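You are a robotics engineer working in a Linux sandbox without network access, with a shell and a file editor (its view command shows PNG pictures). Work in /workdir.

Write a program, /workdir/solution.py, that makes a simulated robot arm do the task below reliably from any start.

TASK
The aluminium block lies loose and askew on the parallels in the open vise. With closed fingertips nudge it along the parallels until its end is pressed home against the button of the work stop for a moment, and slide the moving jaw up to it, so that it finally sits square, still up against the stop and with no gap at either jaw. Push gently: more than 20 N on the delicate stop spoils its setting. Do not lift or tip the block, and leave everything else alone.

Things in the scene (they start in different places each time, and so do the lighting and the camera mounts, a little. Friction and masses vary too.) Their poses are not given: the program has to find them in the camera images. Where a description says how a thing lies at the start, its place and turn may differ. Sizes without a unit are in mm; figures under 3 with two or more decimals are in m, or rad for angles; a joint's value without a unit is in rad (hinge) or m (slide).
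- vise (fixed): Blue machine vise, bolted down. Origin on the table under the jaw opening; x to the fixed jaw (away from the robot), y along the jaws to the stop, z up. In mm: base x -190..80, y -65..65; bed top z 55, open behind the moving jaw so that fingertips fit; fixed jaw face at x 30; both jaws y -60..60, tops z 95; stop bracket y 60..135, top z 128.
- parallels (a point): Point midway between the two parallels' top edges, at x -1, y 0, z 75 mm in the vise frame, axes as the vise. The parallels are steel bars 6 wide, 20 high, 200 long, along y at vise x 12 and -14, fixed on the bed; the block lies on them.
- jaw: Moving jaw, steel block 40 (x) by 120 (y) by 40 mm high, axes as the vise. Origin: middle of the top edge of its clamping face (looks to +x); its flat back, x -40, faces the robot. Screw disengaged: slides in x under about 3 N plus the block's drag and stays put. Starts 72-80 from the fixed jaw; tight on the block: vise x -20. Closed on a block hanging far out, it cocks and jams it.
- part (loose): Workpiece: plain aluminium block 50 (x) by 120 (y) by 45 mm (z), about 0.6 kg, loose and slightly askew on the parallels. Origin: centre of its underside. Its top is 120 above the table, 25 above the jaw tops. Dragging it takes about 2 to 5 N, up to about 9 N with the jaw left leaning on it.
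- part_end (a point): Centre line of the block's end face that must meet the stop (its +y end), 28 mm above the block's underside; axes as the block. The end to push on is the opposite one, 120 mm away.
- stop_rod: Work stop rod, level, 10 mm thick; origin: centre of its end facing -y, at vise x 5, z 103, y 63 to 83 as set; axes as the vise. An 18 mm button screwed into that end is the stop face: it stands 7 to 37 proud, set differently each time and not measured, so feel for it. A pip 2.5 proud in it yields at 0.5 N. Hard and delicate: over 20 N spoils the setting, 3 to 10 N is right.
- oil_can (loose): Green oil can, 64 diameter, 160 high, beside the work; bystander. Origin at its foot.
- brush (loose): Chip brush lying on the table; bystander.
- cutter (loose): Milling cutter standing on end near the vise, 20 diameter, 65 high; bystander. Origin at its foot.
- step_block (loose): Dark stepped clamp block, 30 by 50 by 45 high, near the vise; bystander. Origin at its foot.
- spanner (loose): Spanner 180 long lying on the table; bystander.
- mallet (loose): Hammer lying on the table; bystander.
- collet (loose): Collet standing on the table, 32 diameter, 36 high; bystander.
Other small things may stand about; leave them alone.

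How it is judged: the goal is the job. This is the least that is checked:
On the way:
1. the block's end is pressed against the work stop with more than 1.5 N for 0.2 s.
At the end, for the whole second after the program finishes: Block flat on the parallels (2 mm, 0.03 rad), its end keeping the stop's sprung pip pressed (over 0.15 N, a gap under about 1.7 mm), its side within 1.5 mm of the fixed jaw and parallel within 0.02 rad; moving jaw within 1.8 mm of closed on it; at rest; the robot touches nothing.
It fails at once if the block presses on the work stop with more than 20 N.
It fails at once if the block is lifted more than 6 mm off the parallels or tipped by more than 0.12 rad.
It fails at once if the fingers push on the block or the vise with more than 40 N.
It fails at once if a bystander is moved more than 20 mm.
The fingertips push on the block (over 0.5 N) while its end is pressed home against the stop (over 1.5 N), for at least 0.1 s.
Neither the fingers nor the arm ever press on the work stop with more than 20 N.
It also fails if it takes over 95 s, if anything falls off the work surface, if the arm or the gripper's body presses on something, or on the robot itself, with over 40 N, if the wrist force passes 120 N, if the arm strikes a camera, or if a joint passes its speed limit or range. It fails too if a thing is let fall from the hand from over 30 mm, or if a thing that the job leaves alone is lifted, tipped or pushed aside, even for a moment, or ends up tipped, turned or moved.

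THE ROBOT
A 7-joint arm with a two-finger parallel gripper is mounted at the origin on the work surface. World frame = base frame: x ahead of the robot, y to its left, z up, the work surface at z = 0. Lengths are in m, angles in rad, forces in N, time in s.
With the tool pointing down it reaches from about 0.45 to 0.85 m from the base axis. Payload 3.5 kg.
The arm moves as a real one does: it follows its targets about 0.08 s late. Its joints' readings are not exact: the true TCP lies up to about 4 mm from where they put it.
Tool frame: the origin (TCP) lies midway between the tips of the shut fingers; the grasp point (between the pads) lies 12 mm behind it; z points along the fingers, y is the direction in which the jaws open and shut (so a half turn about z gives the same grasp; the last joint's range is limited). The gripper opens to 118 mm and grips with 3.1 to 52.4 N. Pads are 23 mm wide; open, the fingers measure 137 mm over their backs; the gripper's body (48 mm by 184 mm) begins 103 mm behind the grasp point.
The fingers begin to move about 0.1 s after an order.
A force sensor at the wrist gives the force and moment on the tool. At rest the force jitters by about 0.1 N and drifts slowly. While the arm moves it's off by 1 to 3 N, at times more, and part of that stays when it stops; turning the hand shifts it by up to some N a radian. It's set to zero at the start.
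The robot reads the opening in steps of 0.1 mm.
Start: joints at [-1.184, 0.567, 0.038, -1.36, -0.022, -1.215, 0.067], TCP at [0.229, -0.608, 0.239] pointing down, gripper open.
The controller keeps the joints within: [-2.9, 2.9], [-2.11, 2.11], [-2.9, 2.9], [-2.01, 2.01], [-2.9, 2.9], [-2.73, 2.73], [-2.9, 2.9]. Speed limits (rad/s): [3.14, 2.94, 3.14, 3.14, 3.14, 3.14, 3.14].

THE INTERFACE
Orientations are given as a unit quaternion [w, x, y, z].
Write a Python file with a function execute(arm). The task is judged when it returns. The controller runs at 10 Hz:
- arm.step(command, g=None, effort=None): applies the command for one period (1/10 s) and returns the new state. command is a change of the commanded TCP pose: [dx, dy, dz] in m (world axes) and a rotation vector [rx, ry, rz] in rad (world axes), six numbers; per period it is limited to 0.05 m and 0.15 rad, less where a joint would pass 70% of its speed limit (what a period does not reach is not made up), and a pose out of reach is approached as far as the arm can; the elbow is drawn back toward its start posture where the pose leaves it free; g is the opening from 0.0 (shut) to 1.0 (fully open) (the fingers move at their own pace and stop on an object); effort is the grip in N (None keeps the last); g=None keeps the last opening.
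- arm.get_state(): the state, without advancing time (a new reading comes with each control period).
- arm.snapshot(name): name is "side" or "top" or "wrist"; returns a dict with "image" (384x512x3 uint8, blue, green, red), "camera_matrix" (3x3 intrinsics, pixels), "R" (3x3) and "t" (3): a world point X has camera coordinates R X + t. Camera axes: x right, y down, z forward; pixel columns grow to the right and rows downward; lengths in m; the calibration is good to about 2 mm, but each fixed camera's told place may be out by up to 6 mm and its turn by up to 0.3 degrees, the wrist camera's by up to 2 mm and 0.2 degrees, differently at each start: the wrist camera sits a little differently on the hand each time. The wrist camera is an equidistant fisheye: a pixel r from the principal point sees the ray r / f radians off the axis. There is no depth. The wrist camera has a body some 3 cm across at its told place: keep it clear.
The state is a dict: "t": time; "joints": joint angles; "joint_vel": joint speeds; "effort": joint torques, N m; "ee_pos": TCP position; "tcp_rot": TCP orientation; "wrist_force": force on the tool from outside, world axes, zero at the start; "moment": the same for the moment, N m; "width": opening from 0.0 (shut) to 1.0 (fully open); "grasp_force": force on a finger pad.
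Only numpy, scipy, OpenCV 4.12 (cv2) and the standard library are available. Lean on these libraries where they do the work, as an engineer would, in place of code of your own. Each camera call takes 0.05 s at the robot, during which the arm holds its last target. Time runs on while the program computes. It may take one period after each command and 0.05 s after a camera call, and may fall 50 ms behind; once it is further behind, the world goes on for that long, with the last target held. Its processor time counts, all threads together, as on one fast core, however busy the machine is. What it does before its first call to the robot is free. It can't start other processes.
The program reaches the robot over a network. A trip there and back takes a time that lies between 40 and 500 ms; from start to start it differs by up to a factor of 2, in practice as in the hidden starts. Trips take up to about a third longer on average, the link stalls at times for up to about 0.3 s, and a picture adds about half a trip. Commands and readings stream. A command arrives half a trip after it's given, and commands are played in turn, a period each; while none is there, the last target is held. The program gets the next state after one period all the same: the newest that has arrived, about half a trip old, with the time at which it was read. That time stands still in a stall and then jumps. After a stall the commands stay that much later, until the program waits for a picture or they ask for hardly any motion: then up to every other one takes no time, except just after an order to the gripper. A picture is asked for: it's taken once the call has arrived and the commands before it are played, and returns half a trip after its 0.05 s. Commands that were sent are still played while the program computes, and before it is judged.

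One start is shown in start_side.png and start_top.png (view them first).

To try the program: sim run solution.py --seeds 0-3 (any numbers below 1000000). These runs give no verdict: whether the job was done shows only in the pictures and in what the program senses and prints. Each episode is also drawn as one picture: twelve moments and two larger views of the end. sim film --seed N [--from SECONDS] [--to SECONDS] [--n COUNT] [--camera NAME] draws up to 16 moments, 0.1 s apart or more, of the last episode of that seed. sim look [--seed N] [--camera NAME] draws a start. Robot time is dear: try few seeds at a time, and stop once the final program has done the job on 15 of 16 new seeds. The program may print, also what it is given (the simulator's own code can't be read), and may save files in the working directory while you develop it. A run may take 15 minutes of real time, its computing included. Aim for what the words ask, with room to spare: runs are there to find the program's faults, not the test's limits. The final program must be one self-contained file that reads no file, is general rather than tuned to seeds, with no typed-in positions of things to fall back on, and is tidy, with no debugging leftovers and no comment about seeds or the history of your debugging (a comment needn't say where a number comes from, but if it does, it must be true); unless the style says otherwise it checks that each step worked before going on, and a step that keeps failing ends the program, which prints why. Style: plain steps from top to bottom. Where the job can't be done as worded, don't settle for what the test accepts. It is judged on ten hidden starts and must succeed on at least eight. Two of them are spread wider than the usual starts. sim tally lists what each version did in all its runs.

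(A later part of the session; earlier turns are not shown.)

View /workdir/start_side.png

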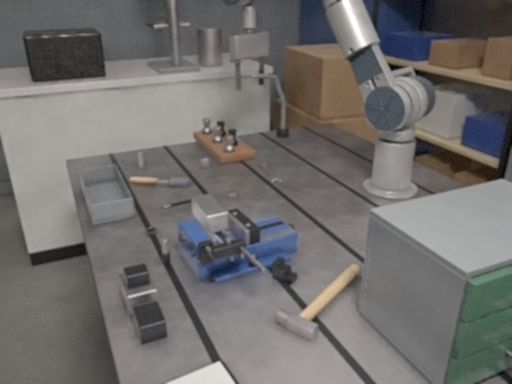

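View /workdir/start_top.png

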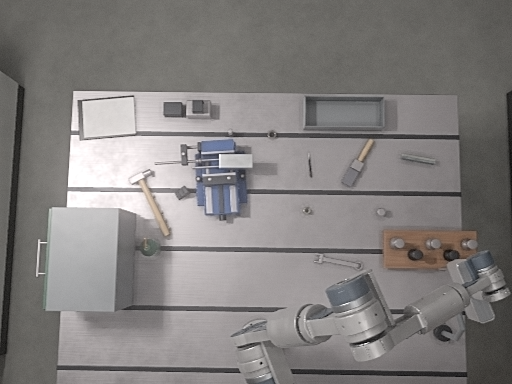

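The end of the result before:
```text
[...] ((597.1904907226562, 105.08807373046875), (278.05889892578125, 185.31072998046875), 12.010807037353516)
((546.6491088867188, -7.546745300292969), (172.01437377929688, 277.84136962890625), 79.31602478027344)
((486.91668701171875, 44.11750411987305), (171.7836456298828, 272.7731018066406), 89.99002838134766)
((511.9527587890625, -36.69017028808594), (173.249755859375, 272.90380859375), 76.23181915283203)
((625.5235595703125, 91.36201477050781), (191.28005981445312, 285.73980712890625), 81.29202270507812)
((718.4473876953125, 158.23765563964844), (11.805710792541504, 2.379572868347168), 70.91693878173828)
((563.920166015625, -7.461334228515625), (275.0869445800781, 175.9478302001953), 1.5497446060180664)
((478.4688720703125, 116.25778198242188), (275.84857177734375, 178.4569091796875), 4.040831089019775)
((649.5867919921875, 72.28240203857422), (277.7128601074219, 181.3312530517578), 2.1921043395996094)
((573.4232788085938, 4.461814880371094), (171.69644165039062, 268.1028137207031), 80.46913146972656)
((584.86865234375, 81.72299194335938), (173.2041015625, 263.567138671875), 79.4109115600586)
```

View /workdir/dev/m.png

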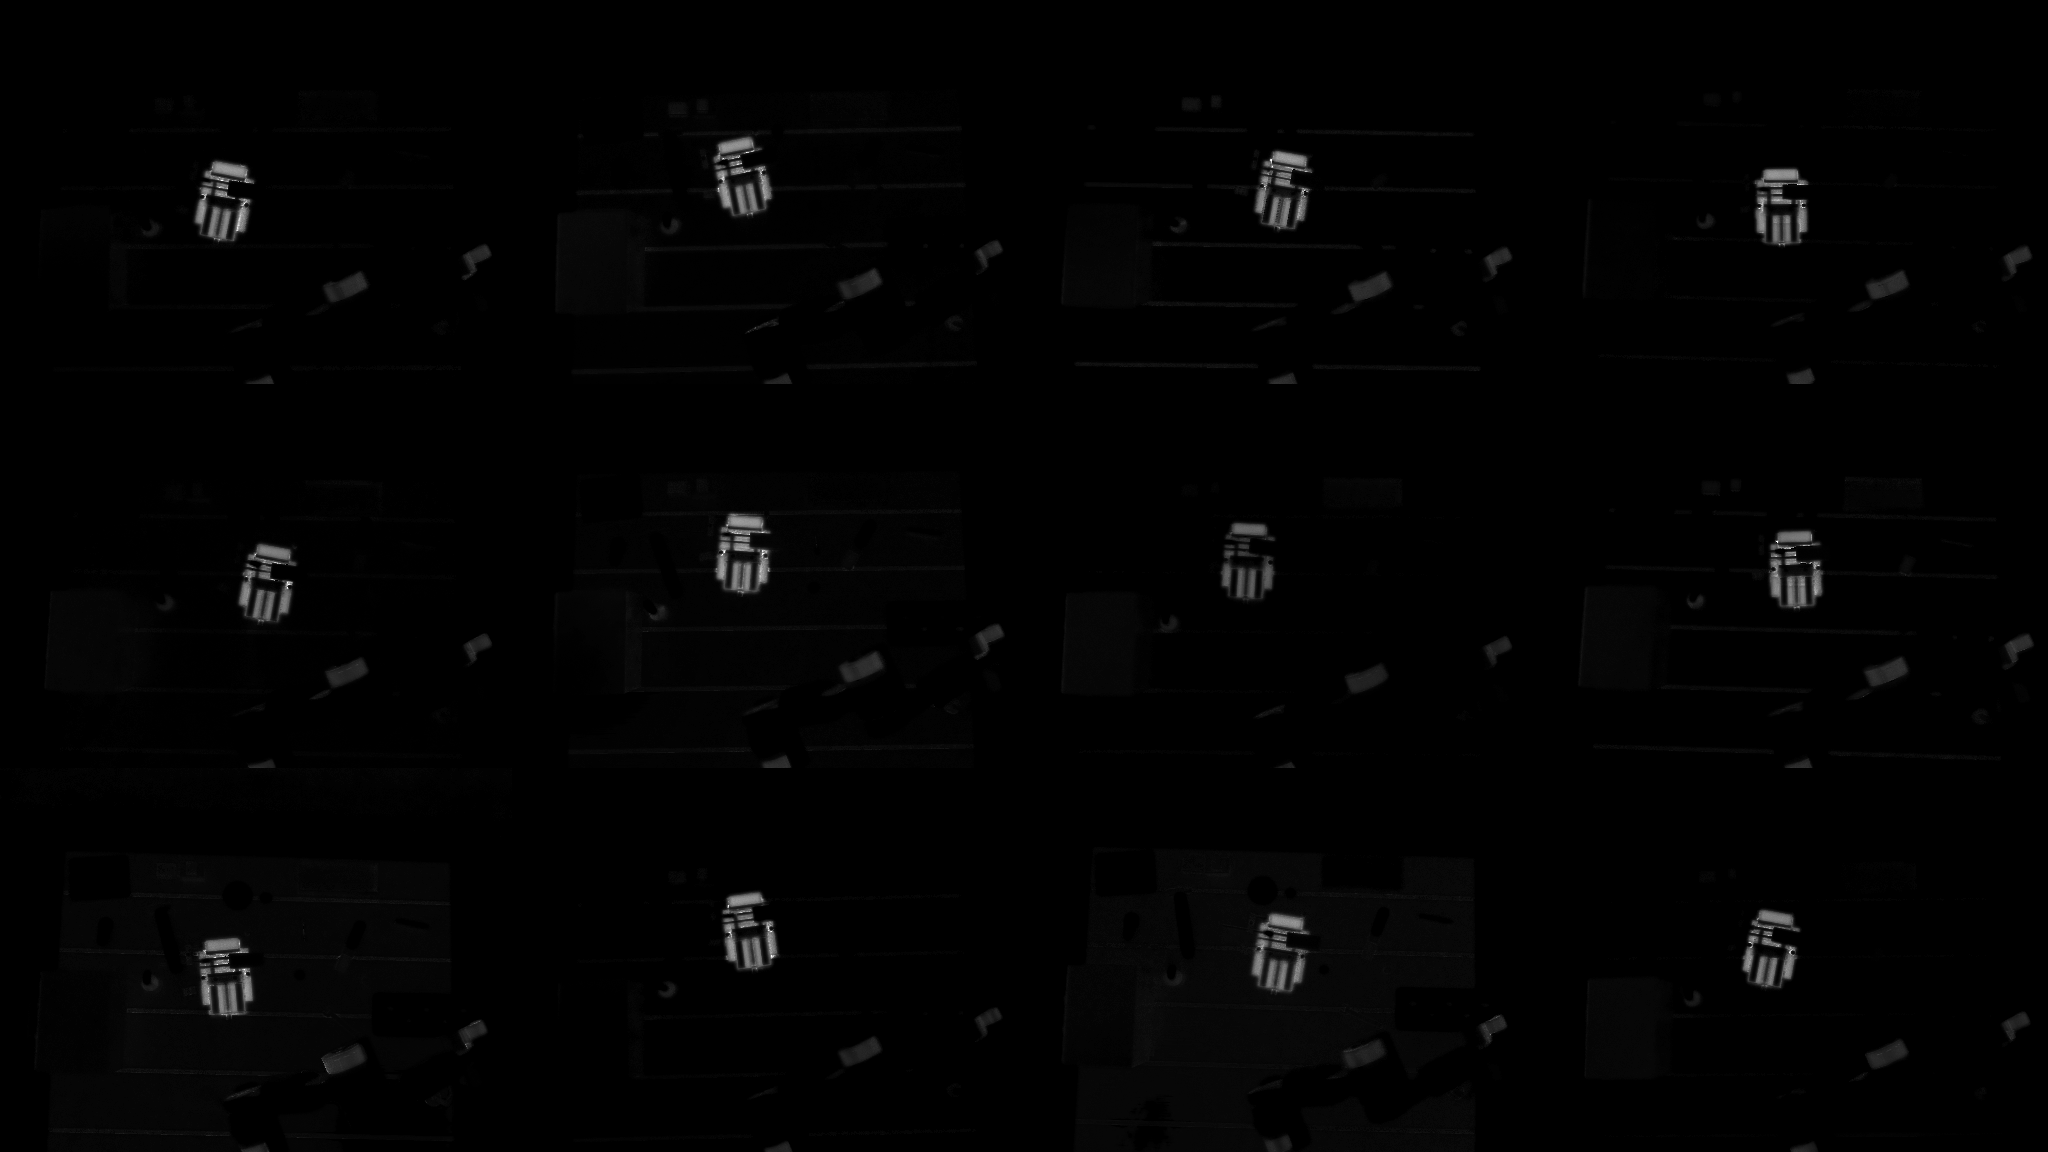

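```bash
cd /workdir; cat > dev/lib.py <<'E'
import numpy as np, cv2
from scipy.spatial.transform import Rotation
def project(cam, P, fisheye):
    c=P@cam['R'].T+cam['t'];K=cam['camera_matrix']
    if fisheye:
        r=np.hypot(c[...,0],c[...,1])+1e-12;s=np.arctan2(r,c[...,2])/r
    else: s=1/c[...,2]
    return c[...,:2]*s[...,None]*K[0,0]+K[:2,2]
def blueness(im):
    im=im.astype(np.float32);return 3*(im[...,0]-im[...,2])/(im.sum(2)+30)
def coarse(cam):
    res=0.003
    xs=np.arange(0.2,1.0,res);ys=np.arange(-0.5,0.55,res)
    X,Y=np.meshgrid(xs,ys,indexing='ij')
    uv=project(cam,np.dstack([X,Y,np.full_like(X,0.05)]),False).astype(np.float32)
    B=cv2.remap(blueness(cam['image']),uv,None,cv2.INTER_LINEAR)
    g=np.arange(-60,61)*res;GX,GY=np.meshgrid(g,g,indexing='ij');best=(-1,)
    for a in np.arange(-0.7,0.7,0.025):
        x=(np.cos(a)*GX+np.sin(a)*GY)*1000-55;y=abs(-np.sin(a)*GX+np.cos(a)*GY)*1000
        T=((x>45)&(x<85)&(y<62))|((x>-190)&(x<30)&(y<65))|((x>-150)&(x<30)&(y<85))
        T=T*1.0;T[(x>-90)&(x<-45)&(y<62)]=0;T[(x<-45)&((y<10)|((y>33)&(y<55)))]=0;T[(x>-45)&(x<30)]*=.5
        _,s,_,(j,i)=cv2.minMaxLoc(cv2.matchTemplate(B,T.astype(np.float32),cv2.TM_CCOEFF_NORMED))
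        if s>best[0]:best=(s,xs[i+60]+.055*np.cos(a),ys[j+60]+.055*np.sin(a),a)
    return best
def down(yaw): return Rotation.from_euler('z',yaw)*Rotation.from_euler('x',np.pi)
class M:
    def __init__(s,arm):
        s.arm=arm;s.s=arm.get_state();s.p=s.s['ee_pos'].copy();s.r=Rotation.from_quat(s.s['tcp_rot'],scalar_first=True);s.log=[]
    def step(s,d,w=(0,0,0),g=None):
        s.s=s.arm.step([*d,*w],g=g);s.p=s.p+d;s.log.append((s.p.copy(),s.s));return s.s
    def move(s,p,r=None,v=0.25,g=None):
        d=np.array(p)-s.p;w=np.zeros(3) if r is None else (r*s.r.inv()).as_rotvec()
        n=int(max(np.linalg.norm(d)/v,np.linalg.norm(w)/0.7)*10*1.5)+3
        for f in np.diff(0.5-0.5*np.cos(np.linspace(0,np.pi,n+1))): s.step(d*f,w*f,g)
        if r is not None:s.r=r
    def wait(s,n):
        for i in range(n):s.step(np.zeros(3))
E
cat dev/lib.py > dev/p1.py; cat >> dev/p1.py <<'E'
import pickle,time
def execute(arm):
    m=M(arm);top=arm.snapshot('top');s,x,y,a=coarse(top);print(s,x,y,a)
    Rv=Rotation.from_euler('z',a);W=lambda *p:Rv.apply(np.array(p)/1000)+[x,y,0]
    m.move(m.p+[0,0,.1],g=1)
    m.move([.52,-.3,.33],down(-.5))
    sh=[]
    for p,g in (((-60,0,260),1),((-60,0,160),1),((-60,50,150),1),((-60,-80,150),1),((-60,0,160),0)):
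        m.move(W(*p),down(a),g=g);m.wait(4 if g else 12);c=arm.snapshot('wrist');m.wait(1);sh.append((c,m.s));print(m.s['t'],m.s['ee_pos']-m.p,m.s['wrist_force'],m.s['joints'].round(2))
    pickle.dump(dict(top=top,sh=sh,v=(x,y,a),side=arm.snapshot('side'),log=m.log),open(f'/workdir/dev/d1_{x*1000:.0f}_{y*1000:.0f}.pkl','wb'))
E
sim run dev/p1.py --seeds 0-1; sim run dev/p1.py --seeds 6;ls dev
```

```text
seed 0: ran (15.52 s)
  peaks (forces smoothed over 0.04 s; joint_speed as a share of its limit): {'wrist_N': 1.12, 'joint_speed': 0.15}
  printed:
    0.7629984021186829 0.5629036617812686 0.11307318680627221 -0.1999999999999995
    7.3667 [ 9.01146787e-05 -5.10348597e-04  6.63491003e-04] [-1.482377   -0.24801722 -0.28760911] [ 0.2   0.3   0.14 -1.73 -0.05 -1.12  0.55]
    8.8417 [-0.00060542 -0.00052642  0.00058942] [-1.40899331 -0.25806619 -0.11728364] [ 0.27  0.42  0.05 -1.85 -0.03 -0.88  0.53]
    10.15 [ 0.00016153 -0.0004163   0.00076329] [-1.25283126 -0.12762454  0.1078516 ] [ 0.37  0.47  0.03 -1.79 -0.02 -0.88  0.6 ]
    11.825 [-8.45826046e-05 -1.69000581e-03  8.58273605e-04] [-1.33146792 -0.28149184 -0.01983787] [ 0.2   0.41 -0.05 -1.91  0.03 -0.83  0.34]
    14.0 [ 0.00010183 -0.00032701  0.00072813] [-1.48717839 -0.22177709 -0.02126264] [ 0.34  0.44 -0.05 -1.82  0.02 -0.88  0.48]
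seed 1: ran (15.27 s)
  peaks (forces smoothed over 0.04 s; joint_speed as a share of its limit): {'wrist_N': 1.14, 'joint_speed': 0.13}
  printed:
    0.7735328078269958 0.6499036617812686 0.13192681319372895 0.20000000000000084
    7.275 [ 0.0001437  -0.00049024  0.00074379] [ 0.48573579  1.03523484 -0.07066591] [ 0.12  0.44  0.2  -1.51 -0.09 -1.2   0.14]
    8.725 [-0.00092689 -0.00058583  0.00050572] [ 0.32777649  1.41856765 -0.06563676] [ 0.18  0.54  0.11 -1.62 -0.07 -0.98  0.11]
    9.9833 [ 0.00014382 -0.00050131  0.00072722] [0.28751968 1.39659226 0.01634586] [ 0.29  0.56  0.07 -1.62 -0.05 -0.96  0.18]
    11.6417 [ 0.00017377 -0.00182207  0.00060235] [ 0.50391261  1.17366729 -0.07329752] [ 0.1   0.57  0.03 -1.6  -0.02 -0.97 -0.06]
    13.7917 [-0.00080798 -0.00052161  0.00130988] [0.72423121 1.54788603 0.12962068] [ 0.25  0.56  0.01 -1.6  -0.01 -0.98  0.06]
seed 0 drawn, picture: /workdir/pics/film_3_0.png
seed 1 drawn, picture: /workdir/pics/film_3_1.png
2 run
seed 6: ran (15.65 s)
  peaks (forces smoothed over 0.04 s; joint_speed as a share of its limit): {'wrist_N': 1.56, 'joint_speed': 0.13}
  printed:
    0.7845712304115295 0.6539312643217235 0.11825114569011327 -0.04999999999999938
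    7.5 [ 0.00029742 -0.00035146  0.00073742] [-1.25258086 -0.56865333  0.16803958] [ 0.14  0.45  0.17 -1.49 -0.08 -1.2   0.38]
    8.9417 [-0.00057878 -0.00045706  0.00095224] [-1.06979969 -0.2473389   0.36696605] [ 0.19  0.55  0.09 -1.61 -0.06 -0.98  0.35]
    10.1833 [ 0.00040106 -0.00034647  0.00108945] [-1.16829115  0.0491331   0.28454493] [ 0.29  0.59  0.07 -1.57 -0.05 -0.98  0.42]
    11.925 [-0.00026223 -0.00171771  0.00089164] [-0.90817901 -0.35742693  0.17081532] [ 0.11  0.55  0.02 -1.65 -0.01 -0.94  0.18]
    14.1833 [ 0.00018032 -0.00030631  0.00082127] [-1.07296    -0.23027704  0.08424471] [ 0.25  0.56  0.01 -1.59 -0.01 -0.99  0.31]
seed 6 drawn, picture: /workdir/pics/film_4_6.png
1 run
a.py
d1_563_113.pkl
d1_650_132.pkl
d1_654_118.pkl
lib.py
m.png
p0.pkl
p0.py
p1.py
```

```bash
cd /workdir; python3 -c "
import cv2,numpy as np,pickle,glob
rows=[np.hstack([c['image'] for c,s in pickle.load(open(f,'rb'))['sh'][1:]]) for f in sorted(glob.glob('dev/d1*'))]
cv2.imwrite('dev/m.png',np.vstack(rows))"
```

View /workdir/dev/m.png

View /workdir/pics/film_3_0.png

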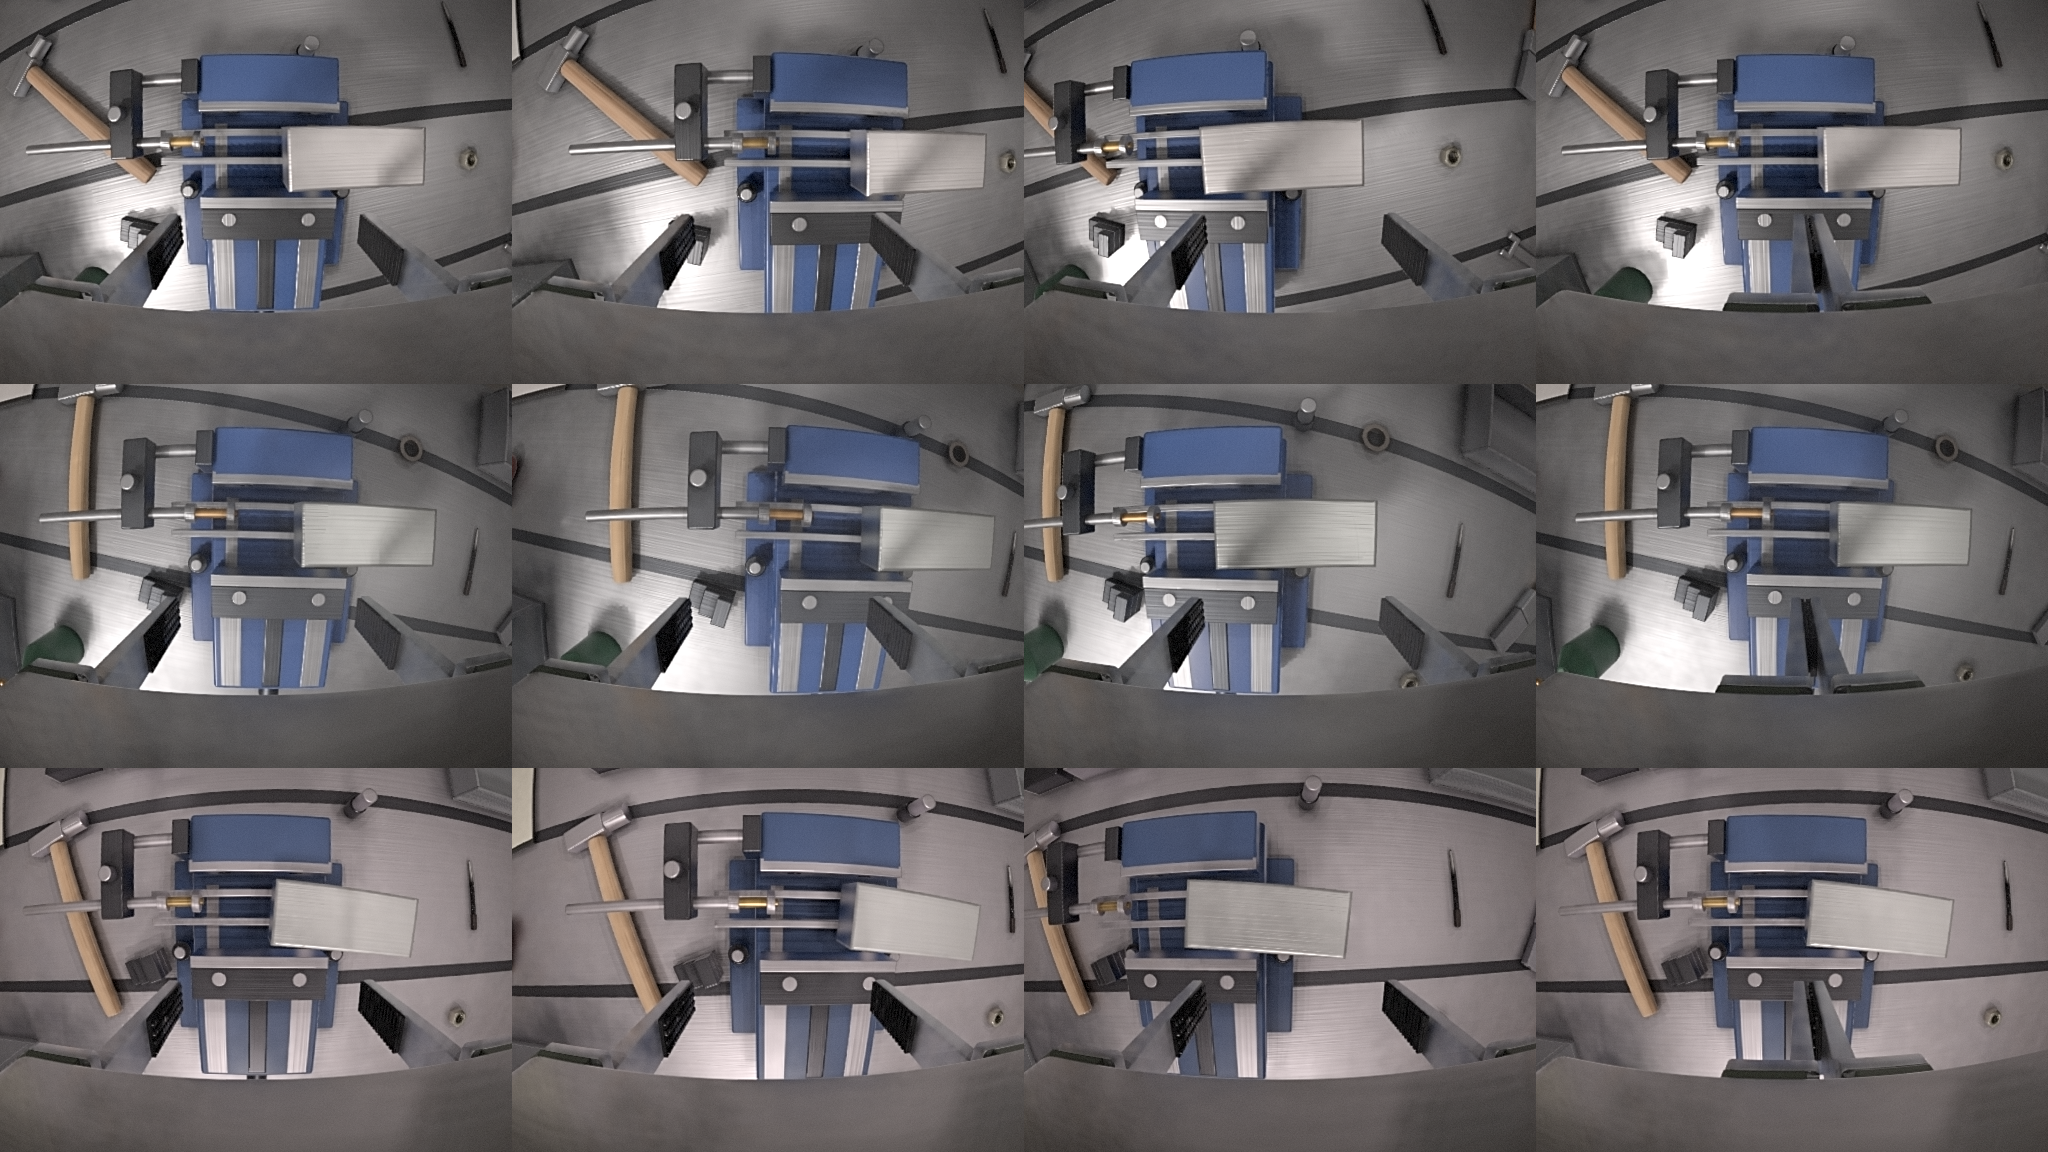

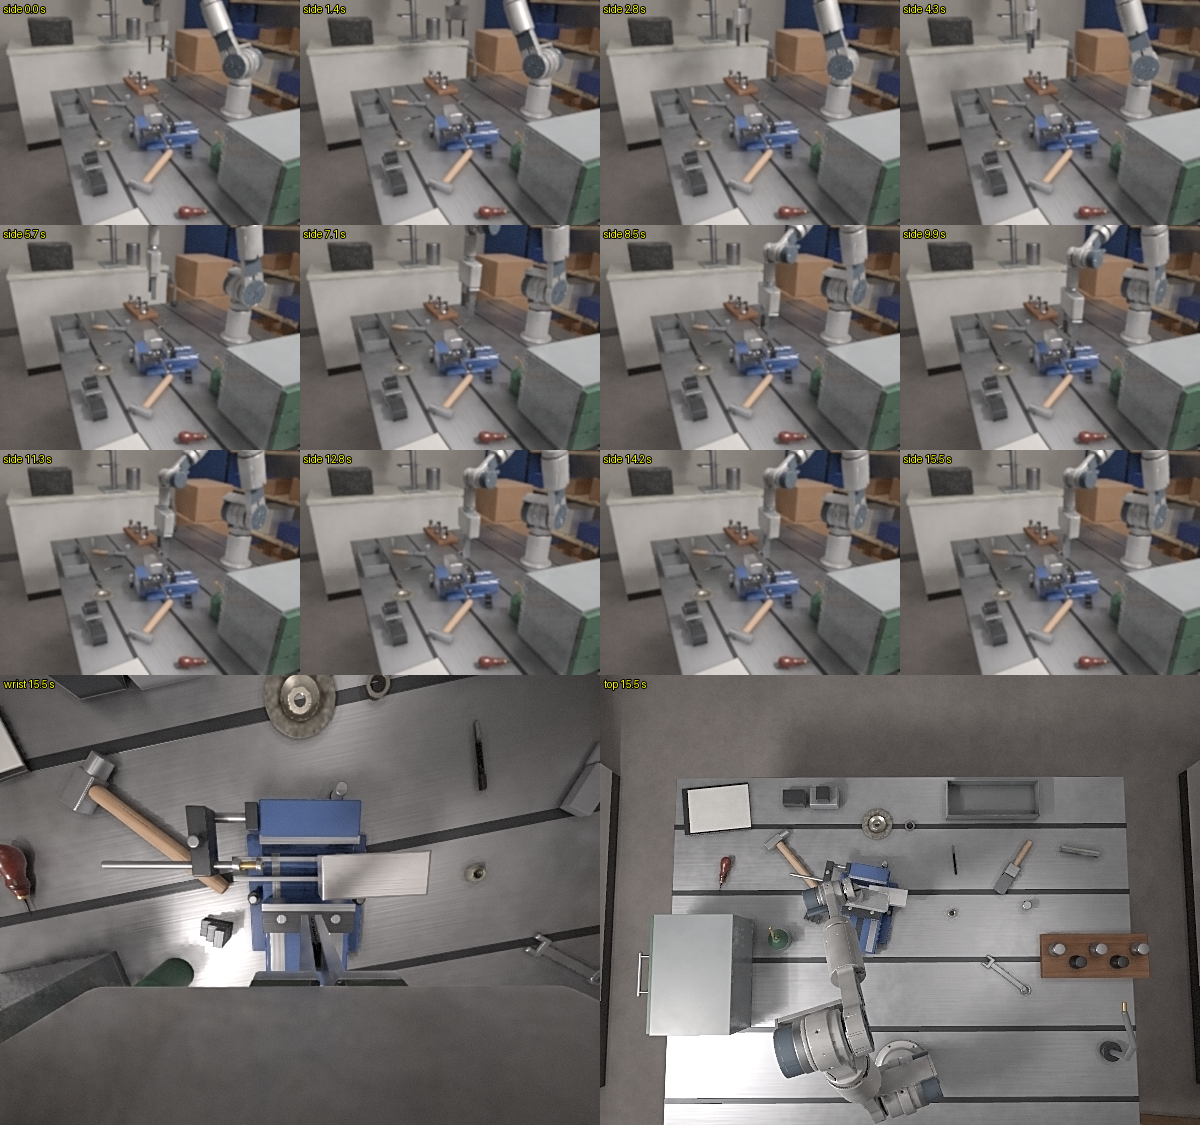

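```bash
cd /workdir; cat > dev/b.py <<'E'
import sys;sys.path.insert(0,'dev')
from lib import *
import pickle,glob
def ortho(cam,v,z,xr,yr,res):
    xs=np.arange(xr[1],xr[0],-res);ys=np.arange(yr[1],yr[0],-res)
    X,Y=np.meshgrid(xs,ys,indexing='ij');a=v[2]
    P=np.dstack([v[0]+(np.cos(a)*X-np.sin(a)*Y)/1000,v[1]+(np.sin(a)*X+np.cos(a)*Y)/1000,np.full(X.shape,z/1000)])
    im=cv2.remap(cam['image'],project(cam,P,True).astype(np.float32),None,cv2.INTER_CUBIC)
    for x in range(-200,200,20):
        i=int((xr[1]-x)/res);cv2.line(im,(0,i),(8,i),(0,255,255));cv2.putText(im,str(x),(10,i+4),0,.4,(0,255,255))
        i=int((yr[1]-x)/res);cv2.line(im,(i,0),(i,8),(0,255,255));cv2.putText(im,str(x),(i-10,20),0,.4,(0,255,255))
    return im
if __name__=='__main__':
  rows=[]
  for f in sorted(glob.glob('dev/d1*')):
    d=pickle.load(open(f,'rb'))
    rows.append(np.hstack([ortho(d['sh'][k][0],d['v'],95,(-110,100),(-170,140),1/3) for k in (1,2)]))
  cv2.imwrite('dev/m.png',np.vstack(rows))
  cv2.imwrite('dev/m2.png',np.hstack([cv2.resize(d['sh'][4][0]['image'][190:330,170:400],None,fx=4,fy=4,interpolation=cv2.INTER_CUBIC),cv2.resize(d['sh'][1][0]['image'][190:330,270:500],None,fx=4,fy=4,interpolation=cv2.INTER_CUBIC)]))
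E
python3 dev/b.py
```

View /workdir/dev/m.png

View /workdir/dev/m2.png

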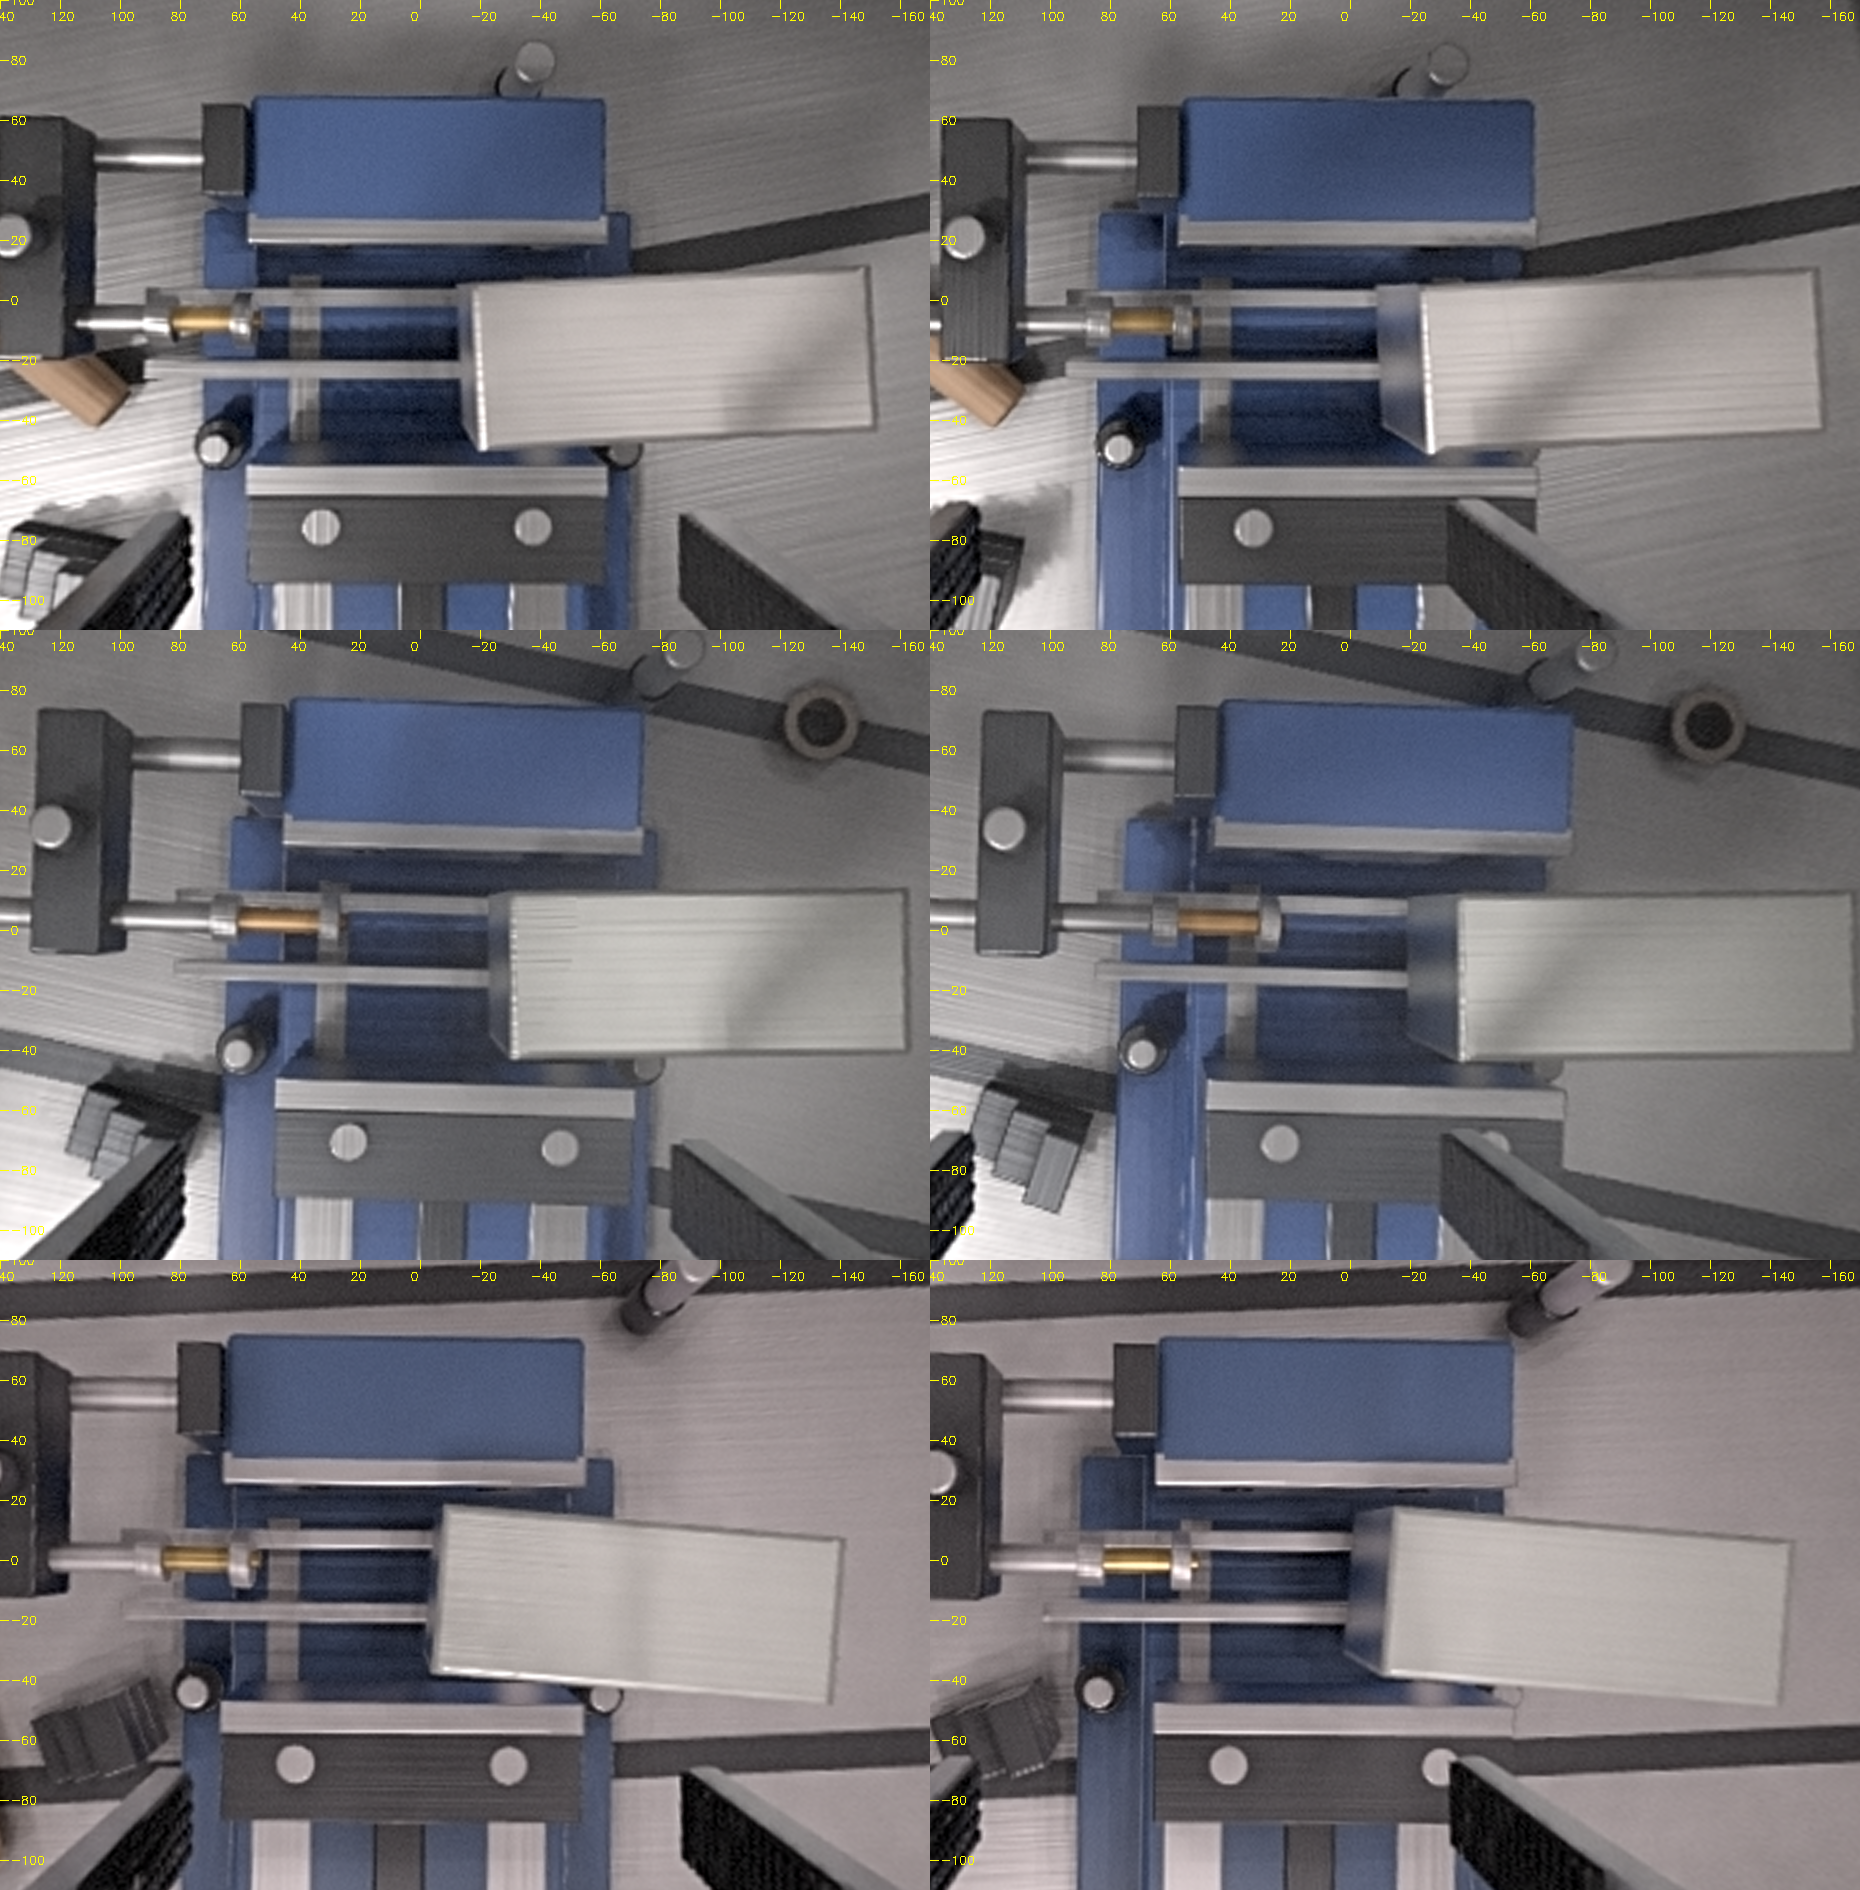

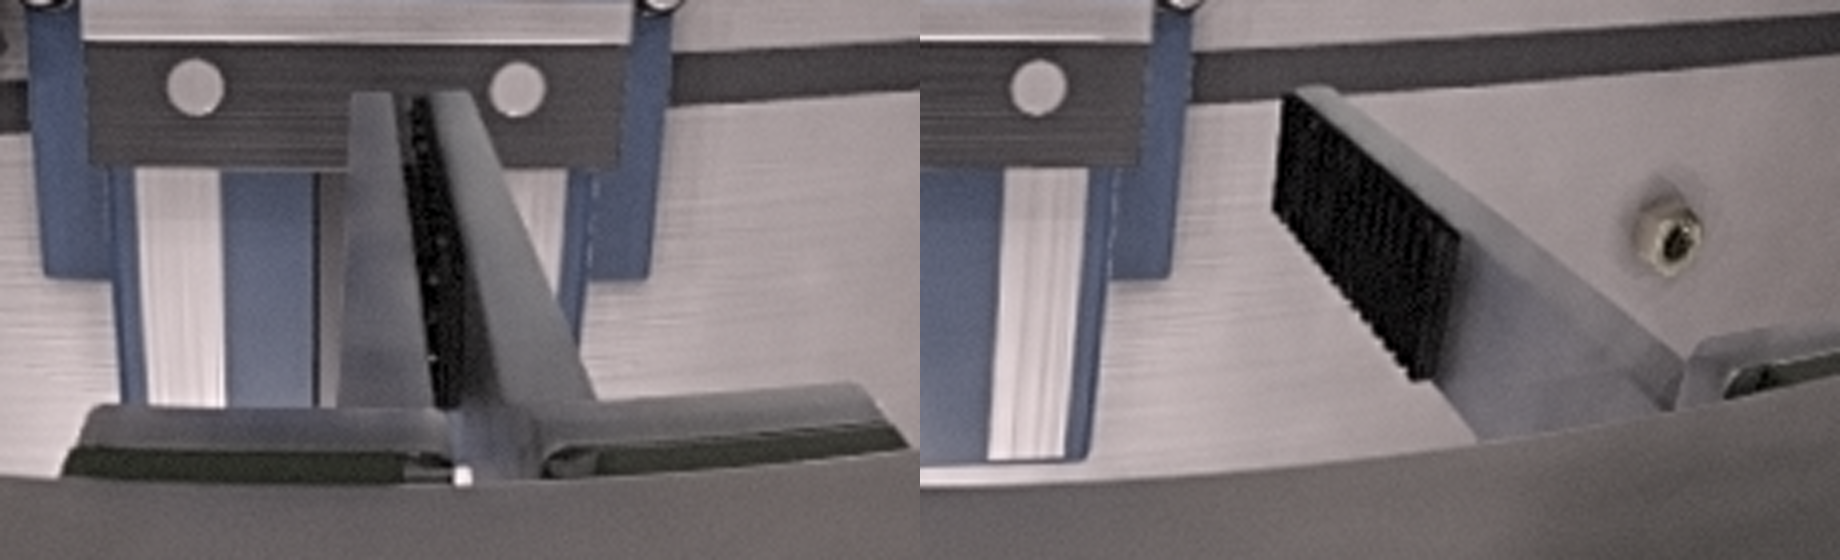

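```bash
cd /workdir; cat > dev/vis.py <<'E'
from collections import namedtuple
from scipy.optimize import minimize
class Frame(namedtuple('Frame','x y yaw')):
    def world(s,x,y,z):
        c,n=np.cos(s.yaw),np.sin(s.yaw)
        return np.stack(np.broadcast_arrays(s.x+c*x-n*y,s.y+n*x+c*y,z),-1)
    def child(s,x,y,yaw):
        p=s.world(x,y,0.);return Frame(p[0],p[1],s.yaw+yaw)
    def local(s,p):
        c,n=np.cos(s.yaw),np.sin(s.yaw);dx,dy=p[0]-s.x,p[1]-s.y
        return c*dx+n*dy,-n*dx+c*dy
def sample(view,image,frame,x,y,z):
    uv=project(view,frame.world(x,y,z)/1000,True).astype(np.float32)
    return cv2.remap(image,uv,None,cv2.INTER_LINEAR)
def pieces(x0,y0,x1,y1,n):
    p=np.linspace((x0,y0),(x1,y1),n+1);return list(np.hstack([p[:-1],p[1:]]))
FIXED=pieces(30,-58,30,58,3)+pieces(38,-56,38,56,3)+pieces(78.5,-56,78.5,56,3)+pieces(40,58.5,76,58.5,1)+pieces(40,-58.5,76,-58.5,1)+pieces(31,60,37,60,1)+pieces(31,-60,37,-60,1)
BLOCK=pieces(25,-58,25,58,3)+pieces(-25,-58,-25,58,3)+pieces(-23,60,23,60,2)+pieces(-23,-60,23,-60,2)
JAW=pieces(0,-58,0,58,3)+pieces(-10,-58,-10,58,3)+pieces(-39.5,-58,-39.5,-20,1)+pieces(-39.5,58,-39.5,20,1)+pieces(-1,60,-38,60,1)+pieces(-1,-60,-38,-60,1)
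def fit(view,guess,edges,z,reach):
    e=np.array(edges);d=e[:,2:]-e[:,:2];nrm=d[:,::-1]*[1,-1]/np.linalg.norm(d,axis=1)[:,None]
    pts=e[:,None,:2]+d[:,None]*np.linspace(0,1,6)[:,None]
    im=np.log(view['image'].astype(np.float32)+20)
    def contrast(poses,half):
        p=(pts[None]+half*np.array([1,-1])[:,None,None,None]*nrm[None,:,None]).reshape(-1,2)
        c,s=np.cos(poses[:,2:]),np.sin(poses[:,2:])
        v=sample(view,im,guess,poses[:,:1]+c*p[:,0]-s*p[:,1],poses[:,1:2]+s*p[:,0]+c*p[:,1],z).reshape(len(poses),2,len(e),-1,3)
        return np.sqrt(np.linalg.norm((v[:,0]-v[:,1]).mean(2),axis=2))
    best=np.zeros(3)
    for span,step,half in ((reach,(2,2,.025),1.8),((2,2,.03),(.5,.5,.006),1.0),((.5,.5,.006),(.125,.125,.0015),1.0)):
        g=best+np.stack(np.meshgrid(*[np.arange(-r,r+1e-9,s) for r,s in zip(span,step)]),-1).reshape(-1,3)
        sc=contrast(g,half);k=sc.mean(1).argmax();best=g[k]
    return guess.child(*best),sc[k]
E
cat > dev/c.py <<'E'
import sys,time;sys.path.insert(0,'dev')
from b import *
exec(open('dev/vis.py').read())
rows=[]
for f in sorted(glob.glob('dev/d1*')):
    d=pickle.load(open(f,'rb'));v0=Frame(d['v'][0]*1000,d['v'][1]*1000,d['v'][2]);r=[]
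    for k in (1,2,3,4):
        c=d['sh'][k][0];t=time.time()
        v,s=fit(c,v0,FIXED,95.,(24,24,.075))
        b,sb=fit(c,v.child(-6,-65,0),BLOCK,120.,(16,30,.2))
        j,sj=fit(c,v.child(-35,0,0),JAW,95.,(20,2,.025))
        print(np.round(v,3),'B',np.round(v.local(b),1),round(b.yaw-v.yaw,3),'J',np.round(v.local(j),1),round(j.yaw-v.yaw,3),s.mean().round(2),sb.mean().round(2),sj.mean().round(2),round(time.time()-t,2))
        im=cv2.resize(c['image'],None,fx=2,fy=2,interpolation=cv2.INTER_CUBIC)
        for F,E,z in((v,FIXED,95.),(b,BLOCK,120.),(j,JAW,95.)):
            for e in E:
                q=np.linspace(e[:2],e[2:],5)
                for u in project(c,F.world(q[:,0],q[:,1],z)/1000,True):cv2.circle(im,tuple(np.round(u*2+.5).astype(int)),1,(0,0,255),-1)
        r.append(im[60:560,300:960])
    rows.append(np.hstack(r[1:]))
cv2.imwrite('dev/m.png',np.vstack(rows))
E
python3 dev/c.py
```

View /workdir/dev/m.png

```text
[ 5.51749e+02  1.12784e+02 -2.04000e-01] B [ -4.5 -72.9] 0.07 J [-44.1  -0.2] 0.005 0.84 0.88 1.01 0.24
[ 5.51285e+02  1.13643e+02 -2.06000e-01] B [ -4.1 -73.6] 0.067 J [-43.9   0. ] 0.006 0.85 0.74 0.9 0.23
[ 5.52558e+02  1.13002e+02 -1.97000e-01] B [ -5.6 -71.5] 0.044 J [-43.7  -1.4] -0.002 0.84 1.04 0.97 0.19
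[ 5.51381e+02  1.12858e+02 -2.00000e-01] B [ -4.6 -70.5] 0.069 J [-43.5   0.2] 0.0 0.84 0.78 1.04 0.19
[6.49180e+02 1.17878e+02 1.69000e-01] B [ -7.5 -72.7] 0.032 J [-47.5   0.9] 0.002 0.74 0.74 0.86 0.19
[6.48930e+02 1.19741e+02 1.65000e-01] B [ -8.  -74.6] 0.036 J [-48.   -1.9] 0.009 0.69 0.59 0.8 0.18
[6.50452e+02 1.19156e+02 1.73000e-01] B [ -7.5 -72. ] 0.029 J [-47.9   0.9] -0.005 0.78 0.88 0.94 0.19
[6.49228e+02 1.18270e+02 1.72000e-01] B [ -7.5 -73. ] 0.029 J [-47.5   0.6] -0.002 0.75 0.68 0.89 0.19
[ 6.49706e+02  1.23844e+02 -6.20000e-02] B [ -7.4 -68.8] -0.065 J [-43.2  -1.1] 0.004 0.9 0.8 0.98 0.18
[ 6.49075e+02  1.23751e+02 -5.90000e-02] B [ -7.5 -69.2] -0.071 J [-43.3   1.2] -0.003 0.88 0.67 0.96 0.18
[ 6.51522e+02  1.25130e+02 -6.10000e-02] B [ -7.9 -69.3] -0.065 J [-43.7  -0.4] 0.003 0.78 0.98 0.93 0.2
[ 6.49830e+02  1.23838e+02 -6.00000e-02] B [ -7.5 -68.6] -0.066 J [-43.1  -0.9] 0.006 0.91 0.82 0.95 0.18
```

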